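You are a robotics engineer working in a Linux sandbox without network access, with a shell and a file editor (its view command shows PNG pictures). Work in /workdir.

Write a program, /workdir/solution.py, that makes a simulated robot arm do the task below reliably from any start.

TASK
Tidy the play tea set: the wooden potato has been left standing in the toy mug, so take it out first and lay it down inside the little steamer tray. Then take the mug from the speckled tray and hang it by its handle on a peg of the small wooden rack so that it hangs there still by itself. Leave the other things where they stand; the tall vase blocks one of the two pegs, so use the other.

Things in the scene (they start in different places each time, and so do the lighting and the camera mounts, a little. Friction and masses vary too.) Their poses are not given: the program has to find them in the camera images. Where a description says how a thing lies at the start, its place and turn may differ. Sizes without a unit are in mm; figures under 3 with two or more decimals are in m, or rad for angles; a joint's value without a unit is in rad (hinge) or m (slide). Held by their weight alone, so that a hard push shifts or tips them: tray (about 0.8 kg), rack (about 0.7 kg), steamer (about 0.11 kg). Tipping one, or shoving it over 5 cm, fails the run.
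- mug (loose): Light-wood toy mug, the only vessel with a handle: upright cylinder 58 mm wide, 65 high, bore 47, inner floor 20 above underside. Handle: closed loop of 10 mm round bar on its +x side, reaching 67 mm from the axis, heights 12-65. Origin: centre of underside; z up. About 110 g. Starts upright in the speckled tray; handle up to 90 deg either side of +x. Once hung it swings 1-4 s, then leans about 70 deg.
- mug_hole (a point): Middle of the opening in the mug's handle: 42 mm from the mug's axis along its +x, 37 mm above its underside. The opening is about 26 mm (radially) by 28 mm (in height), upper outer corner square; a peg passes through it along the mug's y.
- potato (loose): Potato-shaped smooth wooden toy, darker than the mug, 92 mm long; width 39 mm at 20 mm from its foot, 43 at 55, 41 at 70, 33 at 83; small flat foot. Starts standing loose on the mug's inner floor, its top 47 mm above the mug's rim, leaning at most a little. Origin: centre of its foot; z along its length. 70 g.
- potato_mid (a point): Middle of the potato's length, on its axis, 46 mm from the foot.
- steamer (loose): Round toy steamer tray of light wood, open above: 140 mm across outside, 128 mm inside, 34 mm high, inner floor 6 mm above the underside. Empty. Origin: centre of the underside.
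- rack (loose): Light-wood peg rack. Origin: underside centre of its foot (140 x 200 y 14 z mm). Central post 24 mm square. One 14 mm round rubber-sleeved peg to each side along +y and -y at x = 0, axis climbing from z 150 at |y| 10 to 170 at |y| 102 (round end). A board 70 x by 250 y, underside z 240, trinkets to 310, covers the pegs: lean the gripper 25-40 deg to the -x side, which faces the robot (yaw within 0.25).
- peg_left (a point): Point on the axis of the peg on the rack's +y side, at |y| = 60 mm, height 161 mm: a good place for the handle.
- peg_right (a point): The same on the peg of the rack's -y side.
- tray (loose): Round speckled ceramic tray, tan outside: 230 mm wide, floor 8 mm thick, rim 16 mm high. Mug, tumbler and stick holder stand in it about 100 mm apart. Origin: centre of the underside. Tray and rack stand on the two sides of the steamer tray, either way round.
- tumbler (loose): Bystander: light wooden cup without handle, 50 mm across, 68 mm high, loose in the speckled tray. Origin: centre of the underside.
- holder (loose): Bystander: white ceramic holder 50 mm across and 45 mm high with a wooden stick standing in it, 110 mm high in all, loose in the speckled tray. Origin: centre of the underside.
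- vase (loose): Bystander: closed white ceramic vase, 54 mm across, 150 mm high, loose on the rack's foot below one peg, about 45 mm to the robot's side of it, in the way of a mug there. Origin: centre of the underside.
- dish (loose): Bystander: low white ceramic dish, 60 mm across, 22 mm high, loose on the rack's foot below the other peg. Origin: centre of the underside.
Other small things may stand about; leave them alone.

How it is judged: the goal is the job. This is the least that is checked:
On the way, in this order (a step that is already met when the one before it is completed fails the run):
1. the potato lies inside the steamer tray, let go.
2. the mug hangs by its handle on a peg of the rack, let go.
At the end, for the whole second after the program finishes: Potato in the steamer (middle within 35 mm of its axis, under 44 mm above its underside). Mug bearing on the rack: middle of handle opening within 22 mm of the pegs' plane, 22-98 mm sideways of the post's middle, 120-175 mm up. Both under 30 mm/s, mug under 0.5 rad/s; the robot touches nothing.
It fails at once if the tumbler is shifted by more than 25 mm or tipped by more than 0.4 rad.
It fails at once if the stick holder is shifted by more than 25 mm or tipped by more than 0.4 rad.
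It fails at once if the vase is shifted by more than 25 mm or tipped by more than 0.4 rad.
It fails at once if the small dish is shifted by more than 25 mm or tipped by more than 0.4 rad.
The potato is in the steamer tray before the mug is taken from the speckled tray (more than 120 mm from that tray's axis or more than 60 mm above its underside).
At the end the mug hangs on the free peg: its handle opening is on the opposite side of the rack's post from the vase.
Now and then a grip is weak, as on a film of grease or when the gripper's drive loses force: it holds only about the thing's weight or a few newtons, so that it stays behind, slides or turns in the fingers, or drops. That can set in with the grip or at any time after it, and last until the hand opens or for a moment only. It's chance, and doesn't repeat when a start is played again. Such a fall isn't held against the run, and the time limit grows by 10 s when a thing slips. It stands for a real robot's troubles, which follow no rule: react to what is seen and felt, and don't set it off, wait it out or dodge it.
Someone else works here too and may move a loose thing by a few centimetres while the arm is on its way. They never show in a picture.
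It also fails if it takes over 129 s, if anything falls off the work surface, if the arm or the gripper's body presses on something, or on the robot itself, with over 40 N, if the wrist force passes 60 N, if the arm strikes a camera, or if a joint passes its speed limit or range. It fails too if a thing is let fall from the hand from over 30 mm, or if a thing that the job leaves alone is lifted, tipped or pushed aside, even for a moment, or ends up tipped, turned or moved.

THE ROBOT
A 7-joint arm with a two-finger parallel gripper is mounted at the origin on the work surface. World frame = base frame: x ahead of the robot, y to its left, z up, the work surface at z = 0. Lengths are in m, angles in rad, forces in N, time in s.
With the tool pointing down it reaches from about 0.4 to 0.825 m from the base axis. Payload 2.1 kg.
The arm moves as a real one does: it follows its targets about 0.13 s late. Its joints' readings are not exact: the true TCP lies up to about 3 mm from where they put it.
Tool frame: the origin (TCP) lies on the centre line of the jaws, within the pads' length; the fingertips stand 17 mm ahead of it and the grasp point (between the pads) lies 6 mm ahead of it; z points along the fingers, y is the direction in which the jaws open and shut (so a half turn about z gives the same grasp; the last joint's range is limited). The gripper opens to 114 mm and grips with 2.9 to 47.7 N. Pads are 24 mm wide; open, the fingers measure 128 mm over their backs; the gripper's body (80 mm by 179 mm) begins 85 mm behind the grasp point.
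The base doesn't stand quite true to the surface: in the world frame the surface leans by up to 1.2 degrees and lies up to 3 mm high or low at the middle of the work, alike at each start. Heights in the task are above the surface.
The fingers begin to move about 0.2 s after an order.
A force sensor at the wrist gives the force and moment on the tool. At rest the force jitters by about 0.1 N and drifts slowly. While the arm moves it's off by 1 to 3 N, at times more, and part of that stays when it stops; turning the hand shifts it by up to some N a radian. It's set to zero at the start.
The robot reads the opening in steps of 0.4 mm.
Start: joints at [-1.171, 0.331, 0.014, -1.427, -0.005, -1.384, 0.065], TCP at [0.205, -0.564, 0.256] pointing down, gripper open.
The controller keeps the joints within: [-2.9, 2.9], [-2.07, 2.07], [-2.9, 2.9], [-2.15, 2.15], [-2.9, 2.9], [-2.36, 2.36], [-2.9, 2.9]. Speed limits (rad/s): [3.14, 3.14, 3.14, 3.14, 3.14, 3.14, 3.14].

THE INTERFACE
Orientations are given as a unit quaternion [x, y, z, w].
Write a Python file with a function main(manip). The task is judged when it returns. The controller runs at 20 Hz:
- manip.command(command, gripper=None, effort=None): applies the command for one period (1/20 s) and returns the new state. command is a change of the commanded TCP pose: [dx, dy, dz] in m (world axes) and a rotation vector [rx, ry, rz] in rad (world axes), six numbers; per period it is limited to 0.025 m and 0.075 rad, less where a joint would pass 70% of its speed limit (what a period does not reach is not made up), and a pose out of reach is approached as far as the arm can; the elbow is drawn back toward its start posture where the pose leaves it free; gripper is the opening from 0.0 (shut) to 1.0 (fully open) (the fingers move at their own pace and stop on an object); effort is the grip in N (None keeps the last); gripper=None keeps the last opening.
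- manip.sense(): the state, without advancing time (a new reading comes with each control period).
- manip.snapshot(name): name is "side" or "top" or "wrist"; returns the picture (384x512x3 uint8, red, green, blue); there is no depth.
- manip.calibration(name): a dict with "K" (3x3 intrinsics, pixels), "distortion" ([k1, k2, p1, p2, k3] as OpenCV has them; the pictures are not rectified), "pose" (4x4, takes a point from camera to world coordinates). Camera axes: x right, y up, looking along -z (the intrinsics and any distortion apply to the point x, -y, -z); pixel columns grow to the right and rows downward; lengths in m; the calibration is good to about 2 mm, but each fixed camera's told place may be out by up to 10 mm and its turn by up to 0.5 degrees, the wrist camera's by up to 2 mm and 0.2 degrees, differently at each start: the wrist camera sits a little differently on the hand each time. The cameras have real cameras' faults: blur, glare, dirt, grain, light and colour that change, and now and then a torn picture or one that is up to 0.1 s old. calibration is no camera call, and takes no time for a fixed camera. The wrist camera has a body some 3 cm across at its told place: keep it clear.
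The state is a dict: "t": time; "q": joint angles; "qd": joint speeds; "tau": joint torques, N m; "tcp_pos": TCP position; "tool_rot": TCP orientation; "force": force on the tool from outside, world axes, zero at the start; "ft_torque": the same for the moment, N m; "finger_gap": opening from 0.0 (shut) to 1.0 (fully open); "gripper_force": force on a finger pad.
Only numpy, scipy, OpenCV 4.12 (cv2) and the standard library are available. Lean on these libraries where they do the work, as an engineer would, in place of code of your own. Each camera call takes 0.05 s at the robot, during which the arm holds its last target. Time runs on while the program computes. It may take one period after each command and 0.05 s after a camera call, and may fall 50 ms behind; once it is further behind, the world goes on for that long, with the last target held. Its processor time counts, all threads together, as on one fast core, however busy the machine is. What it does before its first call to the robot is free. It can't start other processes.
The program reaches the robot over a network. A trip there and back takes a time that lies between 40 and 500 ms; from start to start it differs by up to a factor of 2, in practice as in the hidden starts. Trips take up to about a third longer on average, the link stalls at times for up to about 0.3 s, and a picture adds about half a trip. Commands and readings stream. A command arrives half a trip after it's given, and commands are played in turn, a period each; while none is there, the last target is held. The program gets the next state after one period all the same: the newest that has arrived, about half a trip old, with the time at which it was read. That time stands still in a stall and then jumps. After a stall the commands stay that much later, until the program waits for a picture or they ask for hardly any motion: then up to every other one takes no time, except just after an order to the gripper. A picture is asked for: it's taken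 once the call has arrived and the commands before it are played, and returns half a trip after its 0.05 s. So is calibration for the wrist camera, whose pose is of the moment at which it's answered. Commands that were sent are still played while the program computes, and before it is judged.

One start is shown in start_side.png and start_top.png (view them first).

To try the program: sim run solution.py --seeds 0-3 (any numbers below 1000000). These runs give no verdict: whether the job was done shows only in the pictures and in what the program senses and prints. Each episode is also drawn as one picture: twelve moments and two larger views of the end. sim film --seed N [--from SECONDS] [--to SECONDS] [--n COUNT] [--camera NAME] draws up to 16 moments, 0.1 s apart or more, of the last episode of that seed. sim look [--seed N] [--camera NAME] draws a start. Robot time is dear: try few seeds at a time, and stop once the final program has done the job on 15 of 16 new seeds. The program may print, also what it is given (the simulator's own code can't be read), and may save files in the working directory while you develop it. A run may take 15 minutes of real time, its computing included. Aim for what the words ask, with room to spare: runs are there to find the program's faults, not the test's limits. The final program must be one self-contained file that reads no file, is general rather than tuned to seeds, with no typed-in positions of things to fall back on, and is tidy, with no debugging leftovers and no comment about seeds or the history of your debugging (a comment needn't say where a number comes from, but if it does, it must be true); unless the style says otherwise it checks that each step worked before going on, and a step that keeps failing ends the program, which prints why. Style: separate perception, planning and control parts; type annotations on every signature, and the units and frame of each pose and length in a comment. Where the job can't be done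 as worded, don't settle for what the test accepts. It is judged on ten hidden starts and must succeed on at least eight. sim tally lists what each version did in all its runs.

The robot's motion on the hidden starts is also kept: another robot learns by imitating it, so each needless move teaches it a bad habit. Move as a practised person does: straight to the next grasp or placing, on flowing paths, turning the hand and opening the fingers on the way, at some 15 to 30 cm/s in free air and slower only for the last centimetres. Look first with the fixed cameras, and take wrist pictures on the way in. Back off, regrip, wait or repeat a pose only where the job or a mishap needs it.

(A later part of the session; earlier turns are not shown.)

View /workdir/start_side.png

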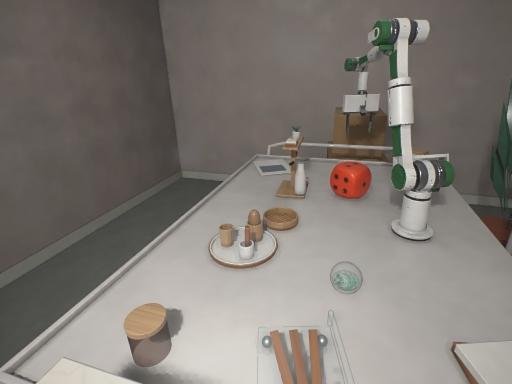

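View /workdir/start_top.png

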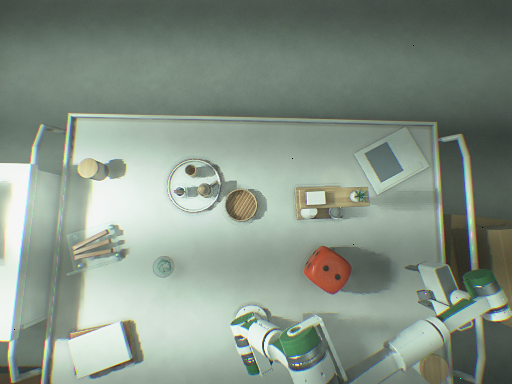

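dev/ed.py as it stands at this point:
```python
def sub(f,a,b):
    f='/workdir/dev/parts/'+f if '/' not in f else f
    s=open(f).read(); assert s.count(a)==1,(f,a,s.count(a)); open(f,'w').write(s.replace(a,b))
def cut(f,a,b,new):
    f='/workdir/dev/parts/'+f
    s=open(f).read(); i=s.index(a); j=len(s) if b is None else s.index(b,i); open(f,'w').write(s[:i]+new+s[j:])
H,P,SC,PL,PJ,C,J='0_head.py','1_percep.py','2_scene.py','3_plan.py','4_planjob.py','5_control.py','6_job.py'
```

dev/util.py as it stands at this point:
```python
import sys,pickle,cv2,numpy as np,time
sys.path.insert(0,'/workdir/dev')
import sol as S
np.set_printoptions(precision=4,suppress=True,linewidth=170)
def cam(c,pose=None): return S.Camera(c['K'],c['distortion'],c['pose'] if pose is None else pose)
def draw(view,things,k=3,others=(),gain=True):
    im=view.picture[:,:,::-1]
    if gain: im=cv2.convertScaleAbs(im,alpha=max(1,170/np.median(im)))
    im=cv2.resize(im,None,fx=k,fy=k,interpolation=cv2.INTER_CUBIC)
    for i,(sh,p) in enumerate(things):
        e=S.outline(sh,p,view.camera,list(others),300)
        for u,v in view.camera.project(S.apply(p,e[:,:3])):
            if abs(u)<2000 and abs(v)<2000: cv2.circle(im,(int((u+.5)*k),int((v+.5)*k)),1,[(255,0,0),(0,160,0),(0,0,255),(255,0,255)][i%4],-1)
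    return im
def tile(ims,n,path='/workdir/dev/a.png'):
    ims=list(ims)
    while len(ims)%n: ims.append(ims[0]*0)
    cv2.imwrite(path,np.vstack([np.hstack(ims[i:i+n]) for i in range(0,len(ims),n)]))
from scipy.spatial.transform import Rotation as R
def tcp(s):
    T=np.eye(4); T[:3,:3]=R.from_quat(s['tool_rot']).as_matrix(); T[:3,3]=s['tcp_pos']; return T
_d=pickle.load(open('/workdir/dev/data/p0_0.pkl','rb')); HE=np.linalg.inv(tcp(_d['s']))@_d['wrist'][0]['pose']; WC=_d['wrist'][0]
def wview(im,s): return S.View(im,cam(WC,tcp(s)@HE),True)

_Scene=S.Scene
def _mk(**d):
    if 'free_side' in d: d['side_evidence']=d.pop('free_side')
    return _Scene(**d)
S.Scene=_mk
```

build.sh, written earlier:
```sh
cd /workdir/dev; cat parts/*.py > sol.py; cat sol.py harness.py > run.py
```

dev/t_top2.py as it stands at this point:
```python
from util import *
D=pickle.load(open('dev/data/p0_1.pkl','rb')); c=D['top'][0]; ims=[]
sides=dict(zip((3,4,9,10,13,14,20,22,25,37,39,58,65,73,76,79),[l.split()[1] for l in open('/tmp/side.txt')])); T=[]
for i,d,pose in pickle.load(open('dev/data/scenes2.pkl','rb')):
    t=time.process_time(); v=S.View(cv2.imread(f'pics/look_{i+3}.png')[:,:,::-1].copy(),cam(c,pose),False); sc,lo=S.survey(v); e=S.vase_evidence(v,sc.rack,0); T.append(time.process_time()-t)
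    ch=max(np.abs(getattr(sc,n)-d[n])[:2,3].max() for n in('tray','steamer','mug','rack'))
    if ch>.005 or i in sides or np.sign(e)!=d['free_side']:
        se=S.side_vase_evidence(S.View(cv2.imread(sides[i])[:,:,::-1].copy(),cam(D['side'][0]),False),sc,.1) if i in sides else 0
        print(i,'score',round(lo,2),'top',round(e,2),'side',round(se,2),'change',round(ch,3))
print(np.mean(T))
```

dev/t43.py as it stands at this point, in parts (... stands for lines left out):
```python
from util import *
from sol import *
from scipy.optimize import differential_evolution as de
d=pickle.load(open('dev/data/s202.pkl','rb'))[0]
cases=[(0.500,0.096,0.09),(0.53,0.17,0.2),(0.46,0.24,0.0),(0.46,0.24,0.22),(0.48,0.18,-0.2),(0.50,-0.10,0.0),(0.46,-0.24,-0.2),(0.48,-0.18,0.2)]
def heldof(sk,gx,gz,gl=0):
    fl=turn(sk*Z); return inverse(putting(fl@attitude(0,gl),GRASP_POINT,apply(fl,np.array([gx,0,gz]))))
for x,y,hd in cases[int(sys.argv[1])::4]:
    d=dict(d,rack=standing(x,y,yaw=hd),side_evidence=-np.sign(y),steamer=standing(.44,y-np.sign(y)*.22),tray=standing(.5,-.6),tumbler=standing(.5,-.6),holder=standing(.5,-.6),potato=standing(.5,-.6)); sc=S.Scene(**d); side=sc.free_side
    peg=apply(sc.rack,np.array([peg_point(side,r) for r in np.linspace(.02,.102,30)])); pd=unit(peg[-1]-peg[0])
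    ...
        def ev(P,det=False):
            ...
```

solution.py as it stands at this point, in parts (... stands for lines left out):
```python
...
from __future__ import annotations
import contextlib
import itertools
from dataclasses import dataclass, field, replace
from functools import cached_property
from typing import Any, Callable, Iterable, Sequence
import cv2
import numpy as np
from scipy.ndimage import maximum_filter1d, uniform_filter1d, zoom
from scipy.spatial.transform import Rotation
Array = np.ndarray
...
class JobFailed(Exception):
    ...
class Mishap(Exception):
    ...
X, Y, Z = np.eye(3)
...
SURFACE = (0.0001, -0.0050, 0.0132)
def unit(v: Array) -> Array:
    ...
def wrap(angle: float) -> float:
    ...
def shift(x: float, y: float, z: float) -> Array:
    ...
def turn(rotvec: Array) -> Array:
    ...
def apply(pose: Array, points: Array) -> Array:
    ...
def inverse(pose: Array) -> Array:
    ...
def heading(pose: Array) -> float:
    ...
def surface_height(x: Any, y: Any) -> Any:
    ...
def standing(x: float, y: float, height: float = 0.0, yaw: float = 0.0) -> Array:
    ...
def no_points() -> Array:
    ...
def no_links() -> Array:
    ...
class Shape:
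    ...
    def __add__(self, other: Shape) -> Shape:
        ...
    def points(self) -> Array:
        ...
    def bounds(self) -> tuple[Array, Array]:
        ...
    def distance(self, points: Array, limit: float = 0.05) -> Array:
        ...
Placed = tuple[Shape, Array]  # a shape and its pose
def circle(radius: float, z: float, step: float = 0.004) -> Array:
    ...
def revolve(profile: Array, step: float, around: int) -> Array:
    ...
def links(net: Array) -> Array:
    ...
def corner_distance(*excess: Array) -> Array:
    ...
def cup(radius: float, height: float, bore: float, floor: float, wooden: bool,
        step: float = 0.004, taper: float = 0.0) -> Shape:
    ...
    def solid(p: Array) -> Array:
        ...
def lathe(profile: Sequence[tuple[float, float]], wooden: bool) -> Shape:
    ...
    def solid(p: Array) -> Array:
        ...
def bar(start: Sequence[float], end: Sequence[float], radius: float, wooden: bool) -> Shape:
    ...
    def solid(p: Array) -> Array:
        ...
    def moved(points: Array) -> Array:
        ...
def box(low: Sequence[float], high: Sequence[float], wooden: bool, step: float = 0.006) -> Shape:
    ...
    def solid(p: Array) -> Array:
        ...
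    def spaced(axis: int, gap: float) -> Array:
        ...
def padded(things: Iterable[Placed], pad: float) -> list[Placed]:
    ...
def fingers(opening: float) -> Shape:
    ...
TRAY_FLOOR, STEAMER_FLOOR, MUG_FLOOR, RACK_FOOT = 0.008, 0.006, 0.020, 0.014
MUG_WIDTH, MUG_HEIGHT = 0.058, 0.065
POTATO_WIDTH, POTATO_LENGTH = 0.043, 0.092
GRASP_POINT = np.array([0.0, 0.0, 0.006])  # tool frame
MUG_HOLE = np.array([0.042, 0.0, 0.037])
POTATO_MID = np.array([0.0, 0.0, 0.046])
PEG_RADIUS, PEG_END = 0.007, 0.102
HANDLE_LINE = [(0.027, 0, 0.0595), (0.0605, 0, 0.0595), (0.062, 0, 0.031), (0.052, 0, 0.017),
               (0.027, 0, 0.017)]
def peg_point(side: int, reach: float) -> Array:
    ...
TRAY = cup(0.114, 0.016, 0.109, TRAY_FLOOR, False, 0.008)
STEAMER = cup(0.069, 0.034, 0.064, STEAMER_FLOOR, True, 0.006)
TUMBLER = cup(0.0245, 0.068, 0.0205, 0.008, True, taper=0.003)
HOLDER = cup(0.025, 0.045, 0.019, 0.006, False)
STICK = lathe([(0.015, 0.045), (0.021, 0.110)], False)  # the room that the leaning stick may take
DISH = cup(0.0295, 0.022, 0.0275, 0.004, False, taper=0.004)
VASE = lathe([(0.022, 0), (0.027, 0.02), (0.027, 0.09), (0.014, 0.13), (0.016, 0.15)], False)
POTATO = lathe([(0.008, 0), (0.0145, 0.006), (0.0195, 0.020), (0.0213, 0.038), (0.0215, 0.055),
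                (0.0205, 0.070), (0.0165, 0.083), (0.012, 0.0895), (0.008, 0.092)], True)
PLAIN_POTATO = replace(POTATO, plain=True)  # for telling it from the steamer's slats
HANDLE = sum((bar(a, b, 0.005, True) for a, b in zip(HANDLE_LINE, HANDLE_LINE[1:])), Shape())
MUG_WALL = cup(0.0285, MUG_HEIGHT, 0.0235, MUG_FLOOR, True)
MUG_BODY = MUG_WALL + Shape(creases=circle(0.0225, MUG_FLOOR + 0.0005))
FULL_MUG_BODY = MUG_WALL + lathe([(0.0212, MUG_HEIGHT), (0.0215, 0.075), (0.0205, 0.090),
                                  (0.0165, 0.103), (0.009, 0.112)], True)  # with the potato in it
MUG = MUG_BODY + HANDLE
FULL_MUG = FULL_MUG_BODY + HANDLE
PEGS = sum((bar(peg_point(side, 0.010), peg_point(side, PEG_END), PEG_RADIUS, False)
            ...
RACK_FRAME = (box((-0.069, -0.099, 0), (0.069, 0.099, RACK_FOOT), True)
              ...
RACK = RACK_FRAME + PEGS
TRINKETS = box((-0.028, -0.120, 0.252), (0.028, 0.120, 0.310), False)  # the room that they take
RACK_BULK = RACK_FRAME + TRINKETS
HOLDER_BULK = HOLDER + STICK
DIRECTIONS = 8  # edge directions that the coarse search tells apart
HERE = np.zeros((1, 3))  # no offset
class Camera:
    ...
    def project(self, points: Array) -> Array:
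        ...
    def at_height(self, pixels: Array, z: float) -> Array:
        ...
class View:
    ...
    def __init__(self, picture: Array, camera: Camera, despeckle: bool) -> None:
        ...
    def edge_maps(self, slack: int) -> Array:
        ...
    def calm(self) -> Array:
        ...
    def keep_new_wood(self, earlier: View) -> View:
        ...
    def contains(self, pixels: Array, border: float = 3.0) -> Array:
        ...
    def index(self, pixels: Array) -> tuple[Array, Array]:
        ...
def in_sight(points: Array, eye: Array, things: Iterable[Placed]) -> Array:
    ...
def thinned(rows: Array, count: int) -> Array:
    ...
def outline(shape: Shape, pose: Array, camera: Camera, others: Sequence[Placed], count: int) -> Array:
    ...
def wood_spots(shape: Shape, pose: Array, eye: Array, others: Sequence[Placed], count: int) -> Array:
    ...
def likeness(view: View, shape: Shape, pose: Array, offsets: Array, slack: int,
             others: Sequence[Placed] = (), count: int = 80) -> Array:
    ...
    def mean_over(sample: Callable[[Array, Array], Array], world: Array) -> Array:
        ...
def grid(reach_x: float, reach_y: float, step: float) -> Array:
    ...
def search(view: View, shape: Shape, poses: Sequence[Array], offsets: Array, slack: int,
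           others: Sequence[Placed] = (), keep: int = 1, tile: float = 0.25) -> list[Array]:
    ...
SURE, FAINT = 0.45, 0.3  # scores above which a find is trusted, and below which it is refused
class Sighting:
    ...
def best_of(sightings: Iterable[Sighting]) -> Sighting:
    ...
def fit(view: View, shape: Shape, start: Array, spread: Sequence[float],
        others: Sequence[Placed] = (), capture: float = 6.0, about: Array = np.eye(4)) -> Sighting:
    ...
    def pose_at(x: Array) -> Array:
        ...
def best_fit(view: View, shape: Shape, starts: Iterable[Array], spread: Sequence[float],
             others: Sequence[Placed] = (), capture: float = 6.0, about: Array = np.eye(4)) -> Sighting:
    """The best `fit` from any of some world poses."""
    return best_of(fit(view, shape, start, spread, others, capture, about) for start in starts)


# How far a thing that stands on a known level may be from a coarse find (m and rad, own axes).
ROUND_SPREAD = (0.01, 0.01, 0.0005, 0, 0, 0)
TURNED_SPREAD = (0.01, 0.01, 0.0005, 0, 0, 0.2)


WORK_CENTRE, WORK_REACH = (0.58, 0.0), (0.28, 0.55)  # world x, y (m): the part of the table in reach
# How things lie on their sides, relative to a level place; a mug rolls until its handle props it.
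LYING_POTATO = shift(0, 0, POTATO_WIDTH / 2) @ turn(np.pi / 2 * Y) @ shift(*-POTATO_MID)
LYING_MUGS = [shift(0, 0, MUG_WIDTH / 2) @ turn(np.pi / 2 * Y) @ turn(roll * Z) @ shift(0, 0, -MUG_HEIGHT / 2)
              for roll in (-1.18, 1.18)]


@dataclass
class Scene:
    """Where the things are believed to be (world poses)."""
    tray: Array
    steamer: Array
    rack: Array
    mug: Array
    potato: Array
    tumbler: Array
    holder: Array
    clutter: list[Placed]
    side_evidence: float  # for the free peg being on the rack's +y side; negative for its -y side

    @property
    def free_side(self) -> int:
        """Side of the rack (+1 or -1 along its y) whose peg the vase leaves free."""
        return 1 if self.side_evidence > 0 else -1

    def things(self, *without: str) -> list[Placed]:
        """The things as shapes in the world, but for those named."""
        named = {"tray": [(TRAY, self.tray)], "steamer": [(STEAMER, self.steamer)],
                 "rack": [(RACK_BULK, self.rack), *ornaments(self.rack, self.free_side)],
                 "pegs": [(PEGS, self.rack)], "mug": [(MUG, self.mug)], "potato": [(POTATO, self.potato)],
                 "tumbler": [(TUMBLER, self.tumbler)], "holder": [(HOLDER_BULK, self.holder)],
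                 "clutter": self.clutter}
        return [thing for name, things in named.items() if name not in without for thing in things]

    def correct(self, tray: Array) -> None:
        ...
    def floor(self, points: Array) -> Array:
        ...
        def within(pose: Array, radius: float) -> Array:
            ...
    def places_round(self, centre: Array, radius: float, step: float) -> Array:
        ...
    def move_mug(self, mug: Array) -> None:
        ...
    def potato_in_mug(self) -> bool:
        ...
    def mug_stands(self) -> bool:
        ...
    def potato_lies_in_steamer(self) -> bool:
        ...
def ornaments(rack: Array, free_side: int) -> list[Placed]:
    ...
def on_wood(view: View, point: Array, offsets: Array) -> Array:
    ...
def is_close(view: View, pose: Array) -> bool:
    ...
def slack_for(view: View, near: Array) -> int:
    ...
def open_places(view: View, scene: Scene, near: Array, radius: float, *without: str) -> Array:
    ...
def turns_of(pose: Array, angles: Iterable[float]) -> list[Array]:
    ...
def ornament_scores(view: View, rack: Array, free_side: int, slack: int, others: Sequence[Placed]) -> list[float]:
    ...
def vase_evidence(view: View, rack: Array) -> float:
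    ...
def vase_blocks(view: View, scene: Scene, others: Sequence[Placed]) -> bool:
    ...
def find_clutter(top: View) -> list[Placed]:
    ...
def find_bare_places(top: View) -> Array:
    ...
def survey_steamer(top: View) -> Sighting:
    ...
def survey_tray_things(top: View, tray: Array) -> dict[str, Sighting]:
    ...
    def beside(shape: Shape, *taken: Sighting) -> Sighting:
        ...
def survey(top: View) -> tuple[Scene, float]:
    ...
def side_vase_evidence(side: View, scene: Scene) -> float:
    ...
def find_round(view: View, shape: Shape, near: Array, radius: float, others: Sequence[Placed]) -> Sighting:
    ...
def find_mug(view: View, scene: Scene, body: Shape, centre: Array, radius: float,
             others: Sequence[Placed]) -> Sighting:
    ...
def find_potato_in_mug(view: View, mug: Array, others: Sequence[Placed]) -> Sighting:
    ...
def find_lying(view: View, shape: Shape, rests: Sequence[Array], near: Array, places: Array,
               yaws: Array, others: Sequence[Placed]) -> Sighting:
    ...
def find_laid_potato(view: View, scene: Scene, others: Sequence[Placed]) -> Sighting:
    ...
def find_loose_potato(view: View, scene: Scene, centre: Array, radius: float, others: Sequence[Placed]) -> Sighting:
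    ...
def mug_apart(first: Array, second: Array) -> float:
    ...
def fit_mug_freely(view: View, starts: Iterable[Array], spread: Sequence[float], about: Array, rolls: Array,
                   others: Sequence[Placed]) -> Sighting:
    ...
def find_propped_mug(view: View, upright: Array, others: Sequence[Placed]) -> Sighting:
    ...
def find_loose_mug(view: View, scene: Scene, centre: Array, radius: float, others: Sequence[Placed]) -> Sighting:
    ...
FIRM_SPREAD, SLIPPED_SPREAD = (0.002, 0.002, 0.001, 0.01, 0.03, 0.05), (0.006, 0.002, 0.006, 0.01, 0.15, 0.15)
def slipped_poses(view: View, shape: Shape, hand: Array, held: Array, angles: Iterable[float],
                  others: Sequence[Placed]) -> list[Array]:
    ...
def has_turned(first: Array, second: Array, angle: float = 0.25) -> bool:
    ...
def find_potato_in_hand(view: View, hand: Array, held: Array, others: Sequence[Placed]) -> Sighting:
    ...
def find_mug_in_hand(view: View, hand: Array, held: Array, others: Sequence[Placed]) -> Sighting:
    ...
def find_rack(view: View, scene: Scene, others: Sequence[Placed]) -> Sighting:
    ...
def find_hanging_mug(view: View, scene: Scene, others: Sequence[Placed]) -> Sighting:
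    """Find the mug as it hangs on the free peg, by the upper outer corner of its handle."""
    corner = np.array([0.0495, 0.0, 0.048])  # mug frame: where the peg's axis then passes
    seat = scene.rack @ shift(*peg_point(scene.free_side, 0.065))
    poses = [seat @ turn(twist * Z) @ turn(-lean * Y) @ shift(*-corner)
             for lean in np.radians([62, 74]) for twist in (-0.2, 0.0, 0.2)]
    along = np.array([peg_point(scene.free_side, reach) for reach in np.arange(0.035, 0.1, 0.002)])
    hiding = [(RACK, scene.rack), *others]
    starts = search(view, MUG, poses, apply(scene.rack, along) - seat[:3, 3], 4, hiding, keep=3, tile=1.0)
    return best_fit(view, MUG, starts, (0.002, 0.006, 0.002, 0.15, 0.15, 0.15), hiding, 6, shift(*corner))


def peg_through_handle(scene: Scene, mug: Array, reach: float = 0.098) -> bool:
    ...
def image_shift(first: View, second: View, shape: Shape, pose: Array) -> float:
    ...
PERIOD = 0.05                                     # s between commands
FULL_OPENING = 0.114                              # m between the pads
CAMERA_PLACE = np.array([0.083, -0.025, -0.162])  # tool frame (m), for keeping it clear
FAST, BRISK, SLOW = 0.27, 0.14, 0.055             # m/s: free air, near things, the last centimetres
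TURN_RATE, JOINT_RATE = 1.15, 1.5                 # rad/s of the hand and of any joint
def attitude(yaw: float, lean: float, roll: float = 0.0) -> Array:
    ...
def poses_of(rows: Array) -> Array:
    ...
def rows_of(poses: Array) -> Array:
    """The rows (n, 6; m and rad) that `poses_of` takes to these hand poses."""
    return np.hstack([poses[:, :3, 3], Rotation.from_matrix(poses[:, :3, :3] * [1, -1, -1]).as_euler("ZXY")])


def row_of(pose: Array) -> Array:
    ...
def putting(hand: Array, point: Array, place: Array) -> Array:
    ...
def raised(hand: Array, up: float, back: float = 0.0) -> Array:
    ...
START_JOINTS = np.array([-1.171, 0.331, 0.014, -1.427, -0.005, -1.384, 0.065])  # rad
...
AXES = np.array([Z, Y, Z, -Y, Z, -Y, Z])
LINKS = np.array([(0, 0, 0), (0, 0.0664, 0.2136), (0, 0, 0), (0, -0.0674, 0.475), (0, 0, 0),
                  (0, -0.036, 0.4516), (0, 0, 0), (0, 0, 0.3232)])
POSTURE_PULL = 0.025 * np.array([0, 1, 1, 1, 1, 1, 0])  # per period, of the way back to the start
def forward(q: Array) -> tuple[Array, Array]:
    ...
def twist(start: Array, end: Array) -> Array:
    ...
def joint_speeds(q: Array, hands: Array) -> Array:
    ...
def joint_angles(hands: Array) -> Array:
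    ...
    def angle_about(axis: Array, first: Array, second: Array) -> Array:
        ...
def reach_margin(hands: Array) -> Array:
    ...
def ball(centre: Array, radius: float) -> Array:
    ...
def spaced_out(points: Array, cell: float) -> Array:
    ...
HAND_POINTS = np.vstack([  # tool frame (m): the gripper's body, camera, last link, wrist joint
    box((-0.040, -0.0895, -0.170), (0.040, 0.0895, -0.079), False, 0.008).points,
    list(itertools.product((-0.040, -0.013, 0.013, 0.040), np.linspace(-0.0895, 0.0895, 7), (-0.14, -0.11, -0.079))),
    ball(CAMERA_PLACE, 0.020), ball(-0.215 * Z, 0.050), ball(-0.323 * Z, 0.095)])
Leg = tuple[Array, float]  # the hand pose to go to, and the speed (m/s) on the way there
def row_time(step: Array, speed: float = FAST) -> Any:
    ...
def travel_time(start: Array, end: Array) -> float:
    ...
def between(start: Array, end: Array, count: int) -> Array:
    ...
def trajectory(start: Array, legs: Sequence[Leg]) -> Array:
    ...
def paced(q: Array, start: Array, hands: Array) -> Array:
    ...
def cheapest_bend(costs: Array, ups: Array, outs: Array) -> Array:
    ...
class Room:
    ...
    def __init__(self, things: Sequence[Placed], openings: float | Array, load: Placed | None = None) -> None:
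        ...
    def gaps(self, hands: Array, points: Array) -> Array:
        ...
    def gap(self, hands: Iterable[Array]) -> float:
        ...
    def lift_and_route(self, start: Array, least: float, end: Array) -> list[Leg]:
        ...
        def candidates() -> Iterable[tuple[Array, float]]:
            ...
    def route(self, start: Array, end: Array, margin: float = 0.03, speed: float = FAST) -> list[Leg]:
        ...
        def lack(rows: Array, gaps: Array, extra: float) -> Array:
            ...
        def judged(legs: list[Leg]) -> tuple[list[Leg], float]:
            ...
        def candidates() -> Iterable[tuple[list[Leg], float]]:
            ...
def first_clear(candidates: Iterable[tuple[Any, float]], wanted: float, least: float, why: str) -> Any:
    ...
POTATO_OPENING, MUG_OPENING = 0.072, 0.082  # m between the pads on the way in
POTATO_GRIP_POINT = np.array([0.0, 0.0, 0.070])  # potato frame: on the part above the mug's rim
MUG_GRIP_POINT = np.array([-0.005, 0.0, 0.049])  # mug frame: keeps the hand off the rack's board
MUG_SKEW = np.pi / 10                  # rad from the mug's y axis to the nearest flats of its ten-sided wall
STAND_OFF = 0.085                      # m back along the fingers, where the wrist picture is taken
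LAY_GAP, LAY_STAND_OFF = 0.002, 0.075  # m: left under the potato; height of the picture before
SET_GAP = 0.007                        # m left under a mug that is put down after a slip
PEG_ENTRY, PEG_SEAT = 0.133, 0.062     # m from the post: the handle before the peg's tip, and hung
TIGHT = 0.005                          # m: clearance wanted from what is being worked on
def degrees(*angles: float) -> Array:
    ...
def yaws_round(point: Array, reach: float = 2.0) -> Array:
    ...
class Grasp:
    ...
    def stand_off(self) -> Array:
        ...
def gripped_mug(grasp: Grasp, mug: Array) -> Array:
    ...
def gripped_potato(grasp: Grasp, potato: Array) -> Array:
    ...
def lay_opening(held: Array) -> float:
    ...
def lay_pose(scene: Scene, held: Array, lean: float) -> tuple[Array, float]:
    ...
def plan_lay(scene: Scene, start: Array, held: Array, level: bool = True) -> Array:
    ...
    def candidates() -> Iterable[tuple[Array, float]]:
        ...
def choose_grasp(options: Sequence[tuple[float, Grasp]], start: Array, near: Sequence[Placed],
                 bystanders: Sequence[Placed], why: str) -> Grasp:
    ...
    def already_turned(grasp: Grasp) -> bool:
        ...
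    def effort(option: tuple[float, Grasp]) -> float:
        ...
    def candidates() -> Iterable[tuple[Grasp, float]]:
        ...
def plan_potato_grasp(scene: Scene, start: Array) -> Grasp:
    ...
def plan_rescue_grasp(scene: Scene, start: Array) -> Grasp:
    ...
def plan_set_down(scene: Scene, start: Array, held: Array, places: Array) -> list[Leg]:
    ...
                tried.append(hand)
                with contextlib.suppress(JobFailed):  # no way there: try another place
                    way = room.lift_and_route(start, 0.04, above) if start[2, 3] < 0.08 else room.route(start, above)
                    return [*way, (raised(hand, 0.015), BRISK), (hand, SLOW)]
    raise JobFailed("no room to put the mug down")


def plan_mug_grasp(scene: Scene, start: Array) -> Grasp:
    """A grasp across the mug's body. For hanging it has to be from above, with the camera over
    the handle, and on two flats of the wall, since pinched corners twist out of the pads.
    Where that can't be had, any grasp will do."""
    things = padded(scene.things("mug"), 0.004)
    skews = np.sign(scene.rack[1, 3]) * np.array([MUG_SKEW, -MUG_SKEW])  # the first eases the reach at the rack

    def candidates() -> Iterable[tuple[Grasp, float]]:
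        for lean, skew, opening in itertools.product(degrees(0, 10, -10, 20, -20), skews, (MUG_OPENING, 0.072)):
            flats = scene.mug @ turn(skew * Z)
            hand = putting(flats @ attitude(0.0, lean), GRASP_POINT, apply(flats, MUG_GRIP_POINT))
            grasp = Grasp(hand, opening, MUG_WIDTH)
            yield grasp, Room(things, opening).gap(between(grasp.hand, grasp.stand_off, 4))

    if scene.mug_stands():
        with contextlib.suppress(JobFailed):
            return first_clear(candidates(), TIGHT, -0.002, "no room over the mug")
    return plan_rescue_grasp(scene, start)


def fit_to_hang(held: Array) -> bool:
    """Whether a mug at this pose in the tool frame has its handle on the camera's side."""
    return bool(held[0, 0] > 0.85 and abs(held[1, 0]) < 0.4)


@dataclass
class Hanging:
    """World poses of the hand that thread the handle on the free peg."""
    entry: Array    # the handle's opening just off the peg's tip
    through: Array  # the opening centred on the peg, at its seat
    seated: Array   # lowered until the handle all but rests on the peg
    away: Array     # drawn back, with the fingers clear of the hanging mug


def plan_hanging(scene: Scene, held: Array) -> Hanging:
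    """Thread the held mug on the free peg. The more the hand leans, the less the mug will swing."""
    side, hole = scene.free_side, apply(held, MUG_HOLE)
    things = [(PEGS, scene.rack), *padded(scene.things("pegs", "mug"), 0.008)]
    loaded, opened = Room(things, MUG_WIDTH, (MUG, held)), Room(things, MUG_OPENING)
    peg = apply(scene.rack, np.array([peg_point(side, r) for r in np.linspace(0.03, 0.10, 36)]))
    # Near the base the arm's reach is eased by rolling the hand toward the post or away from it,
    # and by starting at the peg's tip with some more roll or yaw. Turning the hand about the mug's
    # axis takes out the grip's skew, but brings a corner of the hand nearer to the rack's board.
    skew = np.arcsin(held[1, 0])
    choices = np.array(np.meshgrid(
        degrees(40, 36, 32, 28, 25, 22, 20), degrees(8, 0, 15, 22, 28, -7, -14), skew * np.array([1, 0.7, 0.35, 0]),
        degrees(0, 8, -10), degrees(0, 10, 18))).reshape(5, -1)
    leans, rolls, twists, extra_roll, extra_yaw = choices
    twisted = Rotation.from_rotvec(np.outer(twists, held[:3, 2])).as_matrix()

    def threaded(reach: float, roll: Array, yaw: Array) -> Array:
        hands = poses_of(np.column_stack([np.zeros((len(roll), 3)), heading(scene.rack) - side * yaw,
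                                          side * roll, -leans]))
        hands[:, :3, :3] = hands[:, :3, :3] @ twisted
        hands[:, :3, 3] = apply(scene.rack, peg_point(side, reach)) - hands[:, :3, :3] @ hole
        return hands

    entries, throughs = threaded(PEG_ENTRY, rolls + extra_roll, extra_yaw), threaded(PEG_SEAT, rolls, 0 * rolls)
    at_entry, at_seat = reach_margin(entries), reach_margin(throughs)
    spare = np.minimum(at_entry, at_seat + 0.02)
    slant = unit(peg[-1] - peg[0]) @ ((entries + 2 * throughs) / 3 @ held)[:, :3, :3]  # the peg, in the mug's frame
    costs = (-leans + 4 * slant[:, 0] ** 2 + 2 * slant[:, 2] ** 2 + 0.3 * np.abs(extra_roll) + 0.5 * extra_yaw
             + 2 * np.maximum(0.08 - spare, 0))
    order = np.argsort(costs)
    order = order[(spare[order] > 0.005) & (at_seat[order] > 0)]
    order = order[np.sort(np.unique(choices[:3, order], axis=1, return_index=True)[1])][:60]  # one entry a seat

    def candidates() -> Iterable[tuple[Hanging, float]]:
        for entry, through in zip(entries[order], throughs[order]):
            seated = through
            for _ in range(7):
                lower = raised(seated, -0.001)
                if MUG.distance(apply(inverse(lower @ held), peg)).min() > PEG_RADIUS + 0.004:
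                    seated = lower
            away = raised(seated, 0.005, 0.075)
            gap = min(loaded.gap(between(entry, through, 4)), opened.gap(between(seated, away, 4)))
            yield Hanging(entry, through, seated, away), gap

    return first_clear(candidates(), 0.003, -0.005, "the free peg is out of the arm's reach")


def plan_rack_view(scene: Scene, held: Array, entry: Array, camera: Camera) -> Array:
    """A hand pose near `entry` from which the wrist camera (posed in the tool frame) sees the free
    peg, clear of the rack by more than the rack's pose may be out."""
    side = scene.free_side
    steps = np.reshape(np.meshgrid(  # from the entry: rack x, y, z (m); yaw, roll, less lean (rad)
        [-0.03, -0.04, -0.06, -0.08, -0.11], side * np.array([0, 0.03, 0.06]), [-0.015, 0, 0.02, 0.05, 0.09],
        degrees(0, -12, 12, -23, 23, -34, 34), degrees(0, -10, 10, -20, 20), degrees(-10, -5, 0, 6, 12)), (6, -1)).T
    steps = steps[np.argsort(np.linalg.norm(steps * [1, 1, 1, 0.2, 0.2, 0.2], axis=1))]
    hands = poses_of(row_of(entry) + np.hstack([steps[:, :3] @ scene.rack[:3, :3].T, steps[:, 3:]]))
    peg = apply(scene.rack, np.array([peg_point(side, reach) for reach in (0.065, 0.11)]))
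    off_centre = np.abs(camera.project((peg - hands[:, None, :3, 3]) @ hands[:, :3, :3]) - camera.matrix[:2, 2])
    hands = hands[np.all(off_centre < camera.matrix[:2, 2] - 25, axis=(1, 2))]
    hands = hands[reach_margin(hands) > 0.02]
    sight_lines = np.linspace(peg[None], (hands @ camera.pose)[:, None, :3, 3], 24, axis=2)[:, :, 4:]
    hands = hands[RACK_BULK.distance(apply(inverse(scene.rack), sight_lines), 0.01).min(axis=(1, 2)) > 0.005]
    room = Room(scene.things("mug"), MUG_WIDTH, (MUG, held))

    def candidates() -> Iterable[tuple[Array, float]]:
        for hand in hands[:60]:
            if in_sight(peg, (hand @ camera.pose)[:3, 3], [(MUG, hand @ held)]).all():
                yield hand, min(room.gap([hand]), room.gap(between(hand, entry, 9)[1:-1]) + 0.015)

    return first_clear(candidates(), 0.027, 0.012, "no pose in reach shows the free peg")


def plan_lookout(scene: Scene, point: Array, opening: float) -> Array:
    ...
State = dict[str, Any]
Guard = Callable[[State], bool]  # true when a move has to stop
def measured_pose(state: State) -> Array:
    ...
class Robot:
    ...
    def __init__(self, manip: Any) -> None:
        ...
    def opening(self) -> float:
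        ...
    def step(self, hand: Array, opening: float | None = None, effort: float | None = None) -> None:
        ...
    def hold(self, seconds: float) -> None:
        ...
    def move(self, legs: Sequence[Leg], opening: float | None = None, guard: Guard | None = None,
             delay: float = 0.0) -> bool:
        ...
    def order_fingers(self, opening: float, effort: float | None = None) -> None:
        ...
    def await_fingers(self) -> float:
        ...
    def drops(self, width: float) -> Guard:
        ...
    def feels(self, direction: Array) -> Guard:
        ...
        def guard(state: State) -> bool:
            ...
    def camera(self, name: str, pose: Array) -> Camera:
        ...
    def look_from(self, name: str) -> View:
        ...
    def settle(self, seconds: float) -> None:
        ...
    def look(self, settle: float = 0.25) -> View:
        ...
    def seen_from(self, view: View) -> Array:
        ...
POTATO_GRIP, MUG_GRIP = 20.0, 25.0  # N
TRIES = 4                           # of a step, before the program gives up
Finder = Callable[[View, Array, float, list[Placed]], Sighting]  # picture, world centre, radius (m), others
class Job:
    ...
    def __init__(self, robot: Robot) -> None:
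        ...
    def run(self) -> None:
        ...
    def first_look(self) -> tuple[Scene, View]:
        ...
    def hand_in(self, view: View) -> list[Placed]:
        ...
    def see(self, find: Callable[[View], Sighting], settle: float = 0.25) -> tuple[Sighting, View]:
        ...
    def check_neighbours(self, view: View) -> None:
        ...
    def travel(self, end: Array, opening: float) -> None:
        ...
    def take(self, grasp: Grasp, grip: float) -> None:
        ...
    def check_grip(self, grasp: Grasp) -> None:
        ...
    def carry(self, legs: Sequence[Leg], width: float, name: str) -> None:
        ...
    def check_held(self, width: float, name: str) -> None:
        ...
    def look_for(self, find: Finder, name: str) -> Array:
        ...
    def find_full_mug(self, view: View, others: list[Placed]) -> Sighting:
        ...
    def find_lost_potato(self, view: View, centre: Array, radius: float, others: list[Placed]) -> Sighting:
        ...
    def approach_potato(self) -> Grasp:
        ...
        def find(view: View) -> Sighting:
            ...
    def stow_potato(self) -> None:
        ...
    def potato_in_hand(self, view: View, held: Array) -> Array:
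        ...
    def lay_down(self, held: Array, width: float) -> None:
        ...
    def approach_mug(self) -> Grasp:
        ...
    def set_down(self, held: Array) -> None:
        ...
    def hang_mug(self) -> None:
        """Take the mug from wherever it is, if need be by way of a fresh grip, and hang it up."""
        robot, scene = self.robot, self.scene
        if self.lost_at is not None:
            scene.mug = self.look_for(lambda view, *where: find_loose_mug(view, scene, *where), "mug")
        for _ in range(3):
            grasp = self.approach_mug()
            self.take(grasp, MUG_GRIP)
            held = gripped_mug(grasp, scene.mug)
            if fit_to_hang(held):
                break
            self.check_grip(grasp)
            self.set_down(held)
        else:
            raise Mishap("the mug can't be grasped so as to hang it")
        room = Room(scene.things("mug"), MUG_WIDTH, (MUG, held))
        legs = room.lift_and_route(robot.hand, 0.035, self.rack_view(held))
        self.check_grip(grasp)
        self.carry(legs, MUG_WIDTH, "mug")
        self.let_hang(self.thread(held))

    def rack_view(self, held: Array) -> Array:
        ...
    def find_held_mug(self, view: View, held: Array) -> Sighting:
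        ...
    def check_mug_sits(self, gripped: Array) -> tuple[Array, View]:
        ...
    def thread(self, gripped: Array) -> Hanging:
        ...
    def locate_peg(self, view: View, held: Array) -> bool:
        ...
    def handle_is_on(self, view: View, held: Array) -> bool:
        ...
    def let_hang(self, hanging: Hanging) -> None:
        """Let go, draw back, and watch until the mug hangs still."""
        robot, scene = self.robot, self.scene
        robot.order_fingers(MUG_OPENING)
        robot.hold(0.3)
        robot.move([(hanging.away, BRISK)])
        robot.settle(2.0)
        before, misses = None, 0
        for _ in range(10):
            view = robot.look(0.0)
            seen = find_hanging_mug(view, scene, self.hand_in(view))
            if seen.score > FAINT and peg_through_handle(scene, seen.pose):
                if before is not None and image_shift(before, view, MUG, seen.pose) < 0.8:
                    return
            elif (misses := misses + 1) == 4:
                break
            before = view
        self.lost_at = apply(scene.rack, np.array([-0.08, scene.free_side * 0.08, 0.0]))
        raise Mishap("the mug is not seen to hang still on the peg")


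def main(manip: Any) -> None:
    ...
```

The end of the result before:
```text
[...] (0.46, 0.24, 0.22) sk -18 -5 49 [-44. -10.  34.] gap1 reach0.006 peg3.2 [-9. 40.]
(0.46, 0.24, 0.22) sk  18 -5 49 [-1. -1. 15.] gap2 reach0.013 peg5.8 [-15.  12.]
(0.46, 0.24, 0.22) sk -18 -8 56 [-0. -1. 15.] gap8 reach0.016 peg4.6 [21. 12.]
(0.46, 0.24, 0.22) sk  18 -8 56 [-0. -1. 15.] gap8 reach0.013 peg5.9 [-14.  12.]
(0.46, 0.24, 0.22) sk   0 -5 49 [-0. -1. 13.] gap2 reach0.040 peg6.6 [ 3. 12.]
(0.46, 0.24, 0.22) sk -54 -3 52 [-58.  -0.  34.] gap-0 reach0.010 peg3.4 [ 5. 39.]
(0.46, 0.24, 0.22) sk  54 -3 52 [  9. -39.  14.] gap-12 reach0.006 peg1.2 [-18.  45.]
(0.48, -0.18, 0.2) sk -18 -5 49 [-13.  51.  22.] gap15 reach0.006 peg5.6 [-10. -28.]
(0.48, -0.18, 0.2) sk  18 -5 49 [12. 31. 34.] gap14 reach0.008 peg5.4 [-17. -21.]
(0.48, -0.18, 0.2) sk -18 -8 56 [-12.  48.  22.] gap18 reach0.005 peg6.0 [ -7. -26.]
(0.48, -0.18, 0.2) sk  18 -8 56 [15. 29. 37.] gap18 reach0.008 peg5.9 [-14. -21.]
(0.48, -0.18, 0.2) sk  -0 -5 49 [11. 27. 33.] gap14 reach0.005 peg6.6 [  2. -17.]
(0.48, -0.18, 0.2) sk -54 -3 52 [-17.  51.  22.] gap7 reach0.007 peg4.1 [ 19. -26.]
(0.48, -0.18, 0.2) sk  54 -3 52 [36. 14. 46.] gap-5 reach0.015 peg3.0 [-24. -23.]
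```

```bash
cd /workdir/dev; cp -r parts parts_v15; python3 - <<'E'
from ed import *
sub(SC,"""negative for its -y side

""","""negative for its -y side
    from_behind: bool = False  # whether the hand comes at the peg from the rack's far side

""")
sub(SC,"""    def things(self, *without""","""    def rack_as_met(self) -> tuple[Array, int]:
        \"\"\"The rack's pose with its -x side toward the hand, and the free peg's side in that frame.\"\"\"
        return (self.rack @ turn(np.pi * Z), -self.free_side) if self.from_behind else (self.rack, self.free_side)

    def things(self, *without""")
sub(SC,"""    seat = scene.rack @ shift(*peg_point(scene.free_side, 0.065))
""","""    rack, side = scene.rack_as_met()
    seat = rack @ shift(*peg_point(side, 0.065))
""")
sub(SC,"""peg_point(scene.free_side, reach) for reach in np.arange(0.035, 0.1, 0.002)])
    hiding = [(RACK, scene.rack), *others]
    starts = search(view, MUG, poses, apply(scene.rack, along)""","""peg_point(side, reach) for reach in np.arange(0.035, 0.1, 0.002)])
    hiding = [(RACK, rack), *others]
    starts = search(view, MUG, poses, apply(rack, along)""")
sub(PL,'''    """The rows (n, 6; m and rad) that `poses_of` takes to these hand poses."""
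    return np.hstack([poses[:, :3, 3], Rotation.from_matrix(poses[:, :3, :3] * [1, -1, -1]).as_euler("ZXY")])
''','''    """The rows (n, 6; m and rad) that `poses_of` takes to these hand poses. Like the last joint,
    the yaw stays within a half turn of the arm's own direction."""
    angles = Rotation.from_matrix(poses[:, :3, :3] * [1, -1, -1]).as_euler("ZXY")
    azimuths = np.arctan2(poses[:, 1, 3], poses[:, 0, 3])
    angles[:, 0] = np.unwrap([azimuths, angles[:, 0]], axis=0)[1]
    return np.hstack([poses[:, :3, 3], angles])
''')
cut(PJ,"def plan_mug_grasp(","def fit_to_hang",'''def on_flats(mug: Array, skew: float, lean: float = 0.0) -> Array:
    """Hand pose that grasps a standing mug from above, turned by `skew` from its handle and leant by `lean` (rad)."""
    flats = mug @ turn(skew * Z)
    return putting(flats @ attitude(0.0, lean), GRASP_POINT, apply(flats, MUG_GRIP_POINT))


def best_skew(scene: Scene) -> float:
    """The turn (rad) from the mug's handle to the flats that leave the arm more reach at the rack."""
    return MUG_SKEW * np.sign(scene.rack[1, 3]) * (-1 if scene.from_behind else 1)


def plan_mug_grasp(scene: Scene, start: Array) -> Grasp:
    """A grasp across the mug's body. For hanging it has to be from above, with the camera over
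    the handle, and on two flats of the wall, since pinched corners twist out of the pads.
    Where that can't be had, any grasp will do."""
    things, skews = padded(scene.things("mug"), 0.004), (best_skew(scene), -best_skew(scene))

    def candidates() -> Iterable[tuple[Grasp, float]]:
        for skew, lean, opening in itertools.product(skews, degrees(0, 10, -10, 20, -20), (MUG_OPENING, 0.072)):
            grasp = Grasp(on_flats(scene.mug, skew, lean), opening, MUG_WIDTH)
            yield grasp, Room(things, opening).gap(between(grasp.hand, grasp.stand_off, 4))

    if scene.mug_stands():
        with contextlib.suppress(JobFailed):
            return first_clear(candidates(), TIGHT, -0.002, "no room over the mug")
    return plan_rescue_grasp(scene, start)


''')
sub(PJ,'''def plan_hanging(scene: Scene, held: Array) -> Hanging:
    """Thread the held mug on the free peg. The more the hand leans, the less the mug will swing."""
    side, hole = scene.free_side, apply(held, MUG_HOLE)
    things = [(PEGS, scene.rack),''','''def plan_hanging(scene: Scene, held: Array, least: float = 0.003) -> Hanging:
    """Thread the held mug on the free peg, the hand at `least` this far (m) from the rack.
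    The more the hand leans, the less the mug will swing."""
    (rack, side), hole, pad = scene.rack_as_met(), apply(held, MUG_HOLE), 0.008
    things = [(PEGS, rack),''')
sub(PJ,'''"mug"), 0.008)]
    loaded''','''"mug"), pad)]
    loaded''')
sub(PJ,"    peg = apply(scene.rack, np.array([peg_point(side, r) for r in np.linspace","    peg = apply(rack, np.array([peg_point(side, r) for r in np.linspace")
sub(PJ,"heading(scene.rack) - side * yaw","heading(rack) - side * yaw")
sub(PJ,"apply(scene.rack, peg_point(side, reach)) - hands","apply(rack, peg_point(side, reach)) - hands")
sub(PJ,'''0.003, -0.005, "the free peg is out of the arm's reach")
''','''0.003, least - pad, "the free peg is out of the arm's reach")


def needs_far_side(scene: Scene) -> bool:
    """Whether the free peg is too near the base for the arm to lean the hand toward itself there
    with room to spare, allowing for the rack being a little nearer than believed."""
    nearer = replace(scene, rack=shift(-0.01, 0, 0) @ scene.rack, from_behind=False)
    try:
        plan_hanging(nearer, inverse(on_flats(np.eye(4), best_skew(nearer))), 0.008)
    except JobFailed:
        return True
    return False
''')
sub(PJ,"    side = scene.free_side\n    steps = np.reshape","    rack, side = scene.rack_as_met()\n    steps = np.reshape")
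sub(PJ,"steps[:, :3] @ scene.rack[:3, :3].T","steps[:, :3] @ rack[:3, :3].T")
sub(PJ,"    peg = apply(scene.rack, np.array([peg_point(side, reach) for reach in (0.065","    peg = apply(rack, np.array([peg_point(side, reach) for reach in (0.065")
sub(PJ,"apply(inverse(scene.rack), sight_lines)","apply(inverse(rack), sight_lines)")
sub(J,"""        for _ in range(3):
            grasp = self.approach_mug()""","""        scene.from_behind = needs_far_side(scene)
        for _ in range(3):
            grasp = self.approach_mug()""")
sub(J,"""        self.lost_at = apply(scene.rack, np.array([-0.08, scene.free_side * 0.08, 0.0]))
""","""        rack, side = scene.rack_as_met()
        self.lost_at = apply(rack, np.array([-0.08, side * 0.08, 0.0]))
""")
E
sh build.sh; awk 'length>120' sol.py; cat > t44.py <<'E'
from util import *
from sol import *
L=pickle.load(open('dev/data/scenes2.pkl','rb')); D=pickle.load(open('dev/data/p0_1.pkl','rb')); start=tcp(D['s'])
L=[(202,pickle.load(open('dev/data/s202.pkl','rb'))[0],0)]+list(L)
def simq(q,hands):
    Q=[]
    for hand in hands:
        pose,jac=forward(q); pull=POSTURE_PULL*(START_JOINTS-q); q=q+pull+np.linalg.lstsq(jac,twist(pose,hand)-jac@pull,rcond=1e-3)[0]; Q.append(q)
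    return np.array(Q)
for i,d,_ in L[int(sys.argv[1])::4]:
  rng=np.random.default_rng(i)
  for rep in range(int(sys.argv[2])):
    d=dict(d); d['clutter']=[]; sc=S.Scene(**d); sc.potato=sc.steamer@S.LYING_POTATO; o=[]
    if rep: sc.rack=shift(*rng.normal(0,.012,2),0)@sc.rack@turn(rng.normal(0,.08)*Z); sc.mug=standing(*sc.mug[:2,3],.008,rng.uniform(-1.57,1.57))
    t=time.process_time(); sc.from_behind=needs_far_side(sc); t=time.process_time()-t; st='hang'
    try:
        G=S.plan_mug_grasp(sc,start); held=S.gripped_mug(G,sc.mug); h=S.plan_hanging(sc,held); st='view'
        v=S.plan_rack_view(sc,held,h.entry,cam(WC,HE)); rm=S.Room(sc.things('mug'),.058,(S.MUG,held)); g=rm.gap([v]); st='go'; r0=rm.lift_and_route(G.hand,.035,v); t0=trajectory(G.hand,r0); g0=rm.gaps(t0,rm.points)[10:].min()
        sc.rack=shift(*rng.normal(0,.006,2),0)@sc.rack@turn(rng.normal(0,.015)*Z); held=shift(*rng.normal(0,.001,3))@held; st='rehang'
        h=S.plan_hanging(sc,held); rm=S.Room(sc.things('mug'),.058,(S.MUG,held)); st='route'; r=rm.route(v,h.entry,.015,.14); tr=trajectory(v,r+[(h.through,SLOW),(h.seated,SLOW),(h.away,BRISK)])
        Q=simq(joint_angles(G.hand[None])[0],np.vstack([t0,tr])); pd=S.unit(sc.rack[:3,:3]@(S.peg_point(sc.free_side,.1)-S.peg_point(sc.free_side,.03)))
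        gr=Room(sc.things('mug','pegs'),.058,(MUG,held)).gap(between(h.entry,h.through,4))
        o+=[f'sk{np.degrees(np.arcsin(held[1,0])):.0f} gy{row_of(G.hand)[3]:.1f}',np.degrees(row_of(h.through)[3:]).round(),np.degrees(np.arcsin(pd@(h.through@held)[:3,:3]))[[0,2]].round(),f'gr{gr*1000:.0f} go{len(t0)*.05:.1f}s/{g0*1000:.0f}/z{t0[:,2,3].max()*100:.0f} v{g*1000:.0f} {len(tr)*.05:.1f}s c{t:.1f} qmax',np.abs(Q).max(0).round(2)[2:]]
    except S.JobFailed as e: o+=['FAIL '+st]
    if sc.from_behind or 'FAIL' in o[0] or gr<.009: print(i,rep,'BEHIND' if sc.from_behind else 'front',sc.rack[:2,3].round(2),round(heading(sc.rack),2),*o,flush=True)
E
cd ..; for k in 0 1 2 3; do python3 dev/t44.py $k 4 > /tmp/o$k.txt 2>&1 & done; wait; cat /tmp/o?.txt | sort -n
```

```text
8 0 BEHIND [0.54 0.21] 0.11 sk-18 gy-1.0 [170.  25. -30.] [-2. -3.] gr14 go4.2s/26/z16 v27 2.8s c0.3 qmax [0.59 1.63 0.48 2.25 2.57]
8 1 BEHIND [0.55 0.23] 0.22 sk-18 gy-0.4 [181.  28. -27.] [-0. -9.] gr15 go3.8s/27/z18 v27 2.8s c0.3 qmax [0.55 1.57 0.49 2.26 2.6 ]
8 2 BEHIND [0.56 0.23] 0.04 sk-18 gy0.1 [172.  15. -34.] [7. 3.] gr14 go3.2s/27/z16 v27 2.7s c0.3 qmax [0.53 1.54 0.32 2.28 2.55]
8 3 BEHIND [0.55 0.21] -0.01 sk-18 gy-0.5 [163.  25. -30.] [-2. -3.] gr15 go3.6s/27/z18 v27 2.7s c0.3 qmax [0.56 1.59 0.35 2.26 2.38]
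20 2 front [ 0.57 -0.18] -0.01 FAIL go
26 3 front [0.65 0.12] 0.25 FAIL route
32 1 front [ 0.56 -0.22] -0.26 FAIL view
41 3 BEHIND [0.52 0.31] 0.31 sk-18 gy-1.4 [186.  21. -28.] [ 4. -3.] gr13 go4.7s/27/z17 v41 2.8s c0.5 qmax [0.62 1.78 0.44 2.26 2.59]
56 2 BEHIND [0.59 0.18] 0.09 sk-18 gy0.4 [179.  25. -26.] [ 7. -9.] gr12 go3.2s/24/z20 v33 2.9s c0.3 qmax [0.51 1.62 0.37 2.28 2.68]
57 0 BEHIND [0.53 0.17] -0.06 sk-18 gy-1.0 [161.  26. -35.] [-2. -3.] gr18 go4.0s/25/z18 v30 2.8s c0.1 qmax [0.56 1.71 0.33 2.25 2.37]
57 1 BEHIND [0.51 0.16] -0.05 sk-18 gy-0.8 [162.  26. -35.] [-2. -3.] gr18 go4.0s/19/z18 v30 2.8s c0.0 qmax [0.54 1.67 0.33 2.18 2.39]
57 2 BEHIND [0.54 0.17] -0.03 sk-18 gy-0.3 [164.  19. -37.] [2. 3.] gr14 go3.6s/31/z16 v45 2.8s c0.3 qmax [0.53 1.62 0.32 2.24 2.51]
57 3 BEHIND [0.54 0.17] -0.21 sk-18 gy0.5 [153.  26. -35.] [-2. -3.] gr18 go2.7s/30/z18 v30 2.7s c0.2 qmax [0.44 1.57 0.21 2.23 2.3 ]
202 0 BEHIND [0.52 0.09] 0.08 sk-18 gy-0.8 [169.  26. -35.] [-2. -3.] gr19 go4.2s/20/z16 v26 2.6s c0.0 qmax [0.49 1.91 0.43 2.16 2.58]
202 1 BEHIND [0.51 0.11] 0.21 sk-18 gy1.0 [177.  26. -35.] [-2. -3.] gr19 go2.7s/23/z16 v25 2.8s c0.1 qmax [0.39 1.9  0.51 2.26 2.66]
202 2 BEHIND [0.5 0.1] 0.14 sk-18 gy0.2 [173.  26. -35.] [-2. -3.] gr18 go3.2s/26/z16 v26 2.6s c0.0 qmax [0.45 1.91 0.42 2.14 2.61]
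202 3 BEHIND [0.5  0.09] 0.11 sk-18 gy-0.6 [171.  26. -35.] [-2. -3.] gr17 go4.0s/19/z16 v26 2.7s c0.0 qmax [0.48 1.91 0.42 2.12 2.59]
```

```bash
cd /workdir; python3 - <<'E'
s=open('dev/t44.py').read()
s=s.replace("except S.JobFailed as e: o+=['FAIL '+st]","except S.JobFailed as e:\n        o+=['FAIL '+st]; pickle.dump((dict(vars(sc)),G.hand,held,h.entry,v if st not in('hang','view') else None),open(f'/tmp/f_{i}_{rep}.pkl','wb'))")
s=s.replace("if sc.from_behind or 'FAIL'","if 'FAIL'")
open('dev/t44.py','w').write(s)
E
for k in 0 1 2 3; do python3 dev/t44.py $k 12 > /tmp/o$k.txt 2>&1 & done; wait; cat /tmp/o?.txt | sort -n
cat > dev/t45.py <<'E'
from util import *
from sol import *
import glob
for f in sorted(glob.glob('/tmp/f_*.pkl')):
    d,g,held,entry,v=pickle.load(open(f,'rb')); sc=S.Scene(**d); rm=Room(sc.things('mug'),.058,(MUG,held))
    print(f,'side',sc.free_side,'sk',np.degrees(np.arcsin(held[1,0])).round(),'grasp',row_of(g).round(2),'entry',row_of(entry).round(2),reach_margin(entry[None]).round(3),np.degrees(joint_angles(entry[None])).round())
    if v is not None:
        b=between(v,entry,9); print('   view',row_of(v).round(2),reach_margin(b).round(3),(rm.gaps(b,rm.points)*1000).round(),np.degrees(joint_angles(v[None])).round())
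E
python3 dev/t45.py
```

```text
8 8 BEHIND [0.59 0.23] 0.1 sk-18 gy1.2 [174.  14. -26.] [7. 3.] gr7 go2.4s/25/z16 v40 2.7s c0.5 qmax [0.39 1.5  0.39 2.19 2.62]
17 11 front [0.57 0.22] -0.02 sk18 gy-0.8 [  5. -18. -26.] [10. -3.] gr9 go2.2s/28/z23 v31 2.7s c0.6 qmax [0.23 2.14 0.9  1.23 1.16]
17 9 front [0.58 0.22] 0.0 sk18 gy0.2 [  6. -18. -26.] [10. -3.] gr9 go2.2s/19/z20 v27 2.9s c0.6 qmax [0.18 2.15 0.99 1.15 1.25]
18 8 front [ 0.55 -0.23] -0.27 FAIL view
20 2 front [ 0.57 -0.18] -0.01 FAIL go
26 3 front [0.65 0.12] 0.25 FAIL route
26 7 front [0.65 0.12] 0.15 FAIL route
32 1 front [ 0.56 -0.22] -0.26 FAIL view
41 10 front [0.53 0.31] 0.06 FAIL go
58 6 front [ 0.69 -0.13] -0.24 FAIL route
202 4 BEHIND [0.5  0.11] 0.32 FAIL go
/tmp/f_18_8.pkl side 1 sk -18.0 grasp [ 0.51  0.17  0.06 -1.66 -0.01  0.01] entry [ 0.54 -0.09  0.16 -0.5   0.63 -0.43] [0.007] [[ -25.    4.   -0. -122.   57.  -38.  -30.]]
/tmp/f_202_4.pkl side -1 sk -18.0 grasp [ 0.42 -0.29  0.06 -0.15  0.01  0.01] entry [ 0.58  0.    0.16 -2.94  0.68 -0.49] [0.049] [[  19.   41.    0.  -75.  -30. -100. -158.]]
   view [ 0.61  0.01  0.16 -2.73  0.86 -0.57] [0.055 0.052 0.049 0.048 0.047 0.046 0.047 0.047 0.049] [30. 28. 27. 25. 24. 23. 22. 19. 16.] [[  23.   46.    0.  -75.  -40. -101. -157.]]
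/tmp/f_20_2.pkl side 1 sk -18.0 grasp [ 0.48  0.33  0.07 -1.6  -0.01  0.01] entry [ 0.52 -0.05  0.16 -0.22  0.49 -0.47] [0.021] [[ -20.    2.   -0. -121.   47.  -40.  -33.]]
   view [ 0.49 -0.05  0.16 -0.01  0.84 -0.56] [0.027 0.021 0.017 0.014 0.013 0.013 0.015 0.017 0.021] [30. 28. 27. 26. 25. 25. 23. 20. 17.] [[ -36.   12.   -0. -121.   66.  -65.  -61.]]
/tmp/f_26_3.pkl side 1 sk 18.0 grasp [ 0.53 -0.2   0.06 -0.45  0.01  0.01] entry [ 0.57  0.24  0.16  0.5   0.17 -0.77] [0.022] [[  17.    7.    0. -120.   56.  -18.  -56.]]
   view [ 0.49  0.25  0.19  0.32 -0.14 -0.5 ] [ 0.039  0.018  0.002 -0.009 -0.012 -0.015 -0.035 -0.02   0.022] [49. 42. 35. 30. 28. 27. 27. 23. 16.] [[  41.    2.    0. -120.  -29.  -38.   40.]]
/tmp/f_26_7.pkl side 1 sk 18.0 grasp [ 0.53 -0.2   0.06 -0.61  0.01  0.01] entry [ 0.58  0.25  0.16  0.41  0.32 -0.74] [0.096] [[  15.    9.    0. -117.   60.  -23.  -52.]]
   view [ 0.54  0.28  0.19  0.22 -0.06 -0.64] [ 0.054  0.035  0.023 -0.021 -0.058 -0.06  -0.026  0.03   0.096] [38. 34. 30. 28. 26. 26. 22. 20. 20.] [[  40.    6.    0. -119.  -41.  -29.   58.]]
/tmp/f_32_1.pkl side 1 sk -18.0 grasp [ 0.59  0.23  0.06 -0.44  0.01  0.01] entry [ 0.54 -0.08  0.16 -0.49  0.63 -0.43] [0.007] [[ -23.    4.   -0. -122.   57.  -36.  -29.]]
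/tmp/f_41_10.pkl side -1 sk 18.0 grasp [ 0.59 -0.13  0.06  1.82  0.   -0.01] entry [ 0.49  0.17  0.16  0.06 -0.63 -0.56] [0.009] [[  49.   12.    0. -122.  -56.  -61.   71.]]
   view [ 0.45  0.17  0.16  0.06 -0.63 -0.45] [0.026 0.024 0.022 0.02  0.018 0.016 0.013 0.011 0.009] [31. 28. 26. 25. 24. 23. 21. 18. 14.] [[  52.   11.    0. -121.  -48.  -66.   67.]]
/tmp/f_58_6.pkl side -1 sk -18.0 grasp [ 0.55  0.11  0.06  0.63  0.01 -0.  ] entry [ 0.61 -0.26  0.16 -0.5  -0.21 -0.71] [0.056] [[ -12.   13.   -0. -119.  -64.  -22.   67.]]
   view [ 0.56 -0.28  0.15 -0.25  0.24 -0.7 ] [ 0.157  0.14   0.057 -0.027 -0.091 -0.113 -0.078 -0.005  0.056] [48. 43. 39. 36. 32. 30. 27. 19. 14.] [[ -37.   12.   -0. -113.   54.  -31.  -59.]]
```

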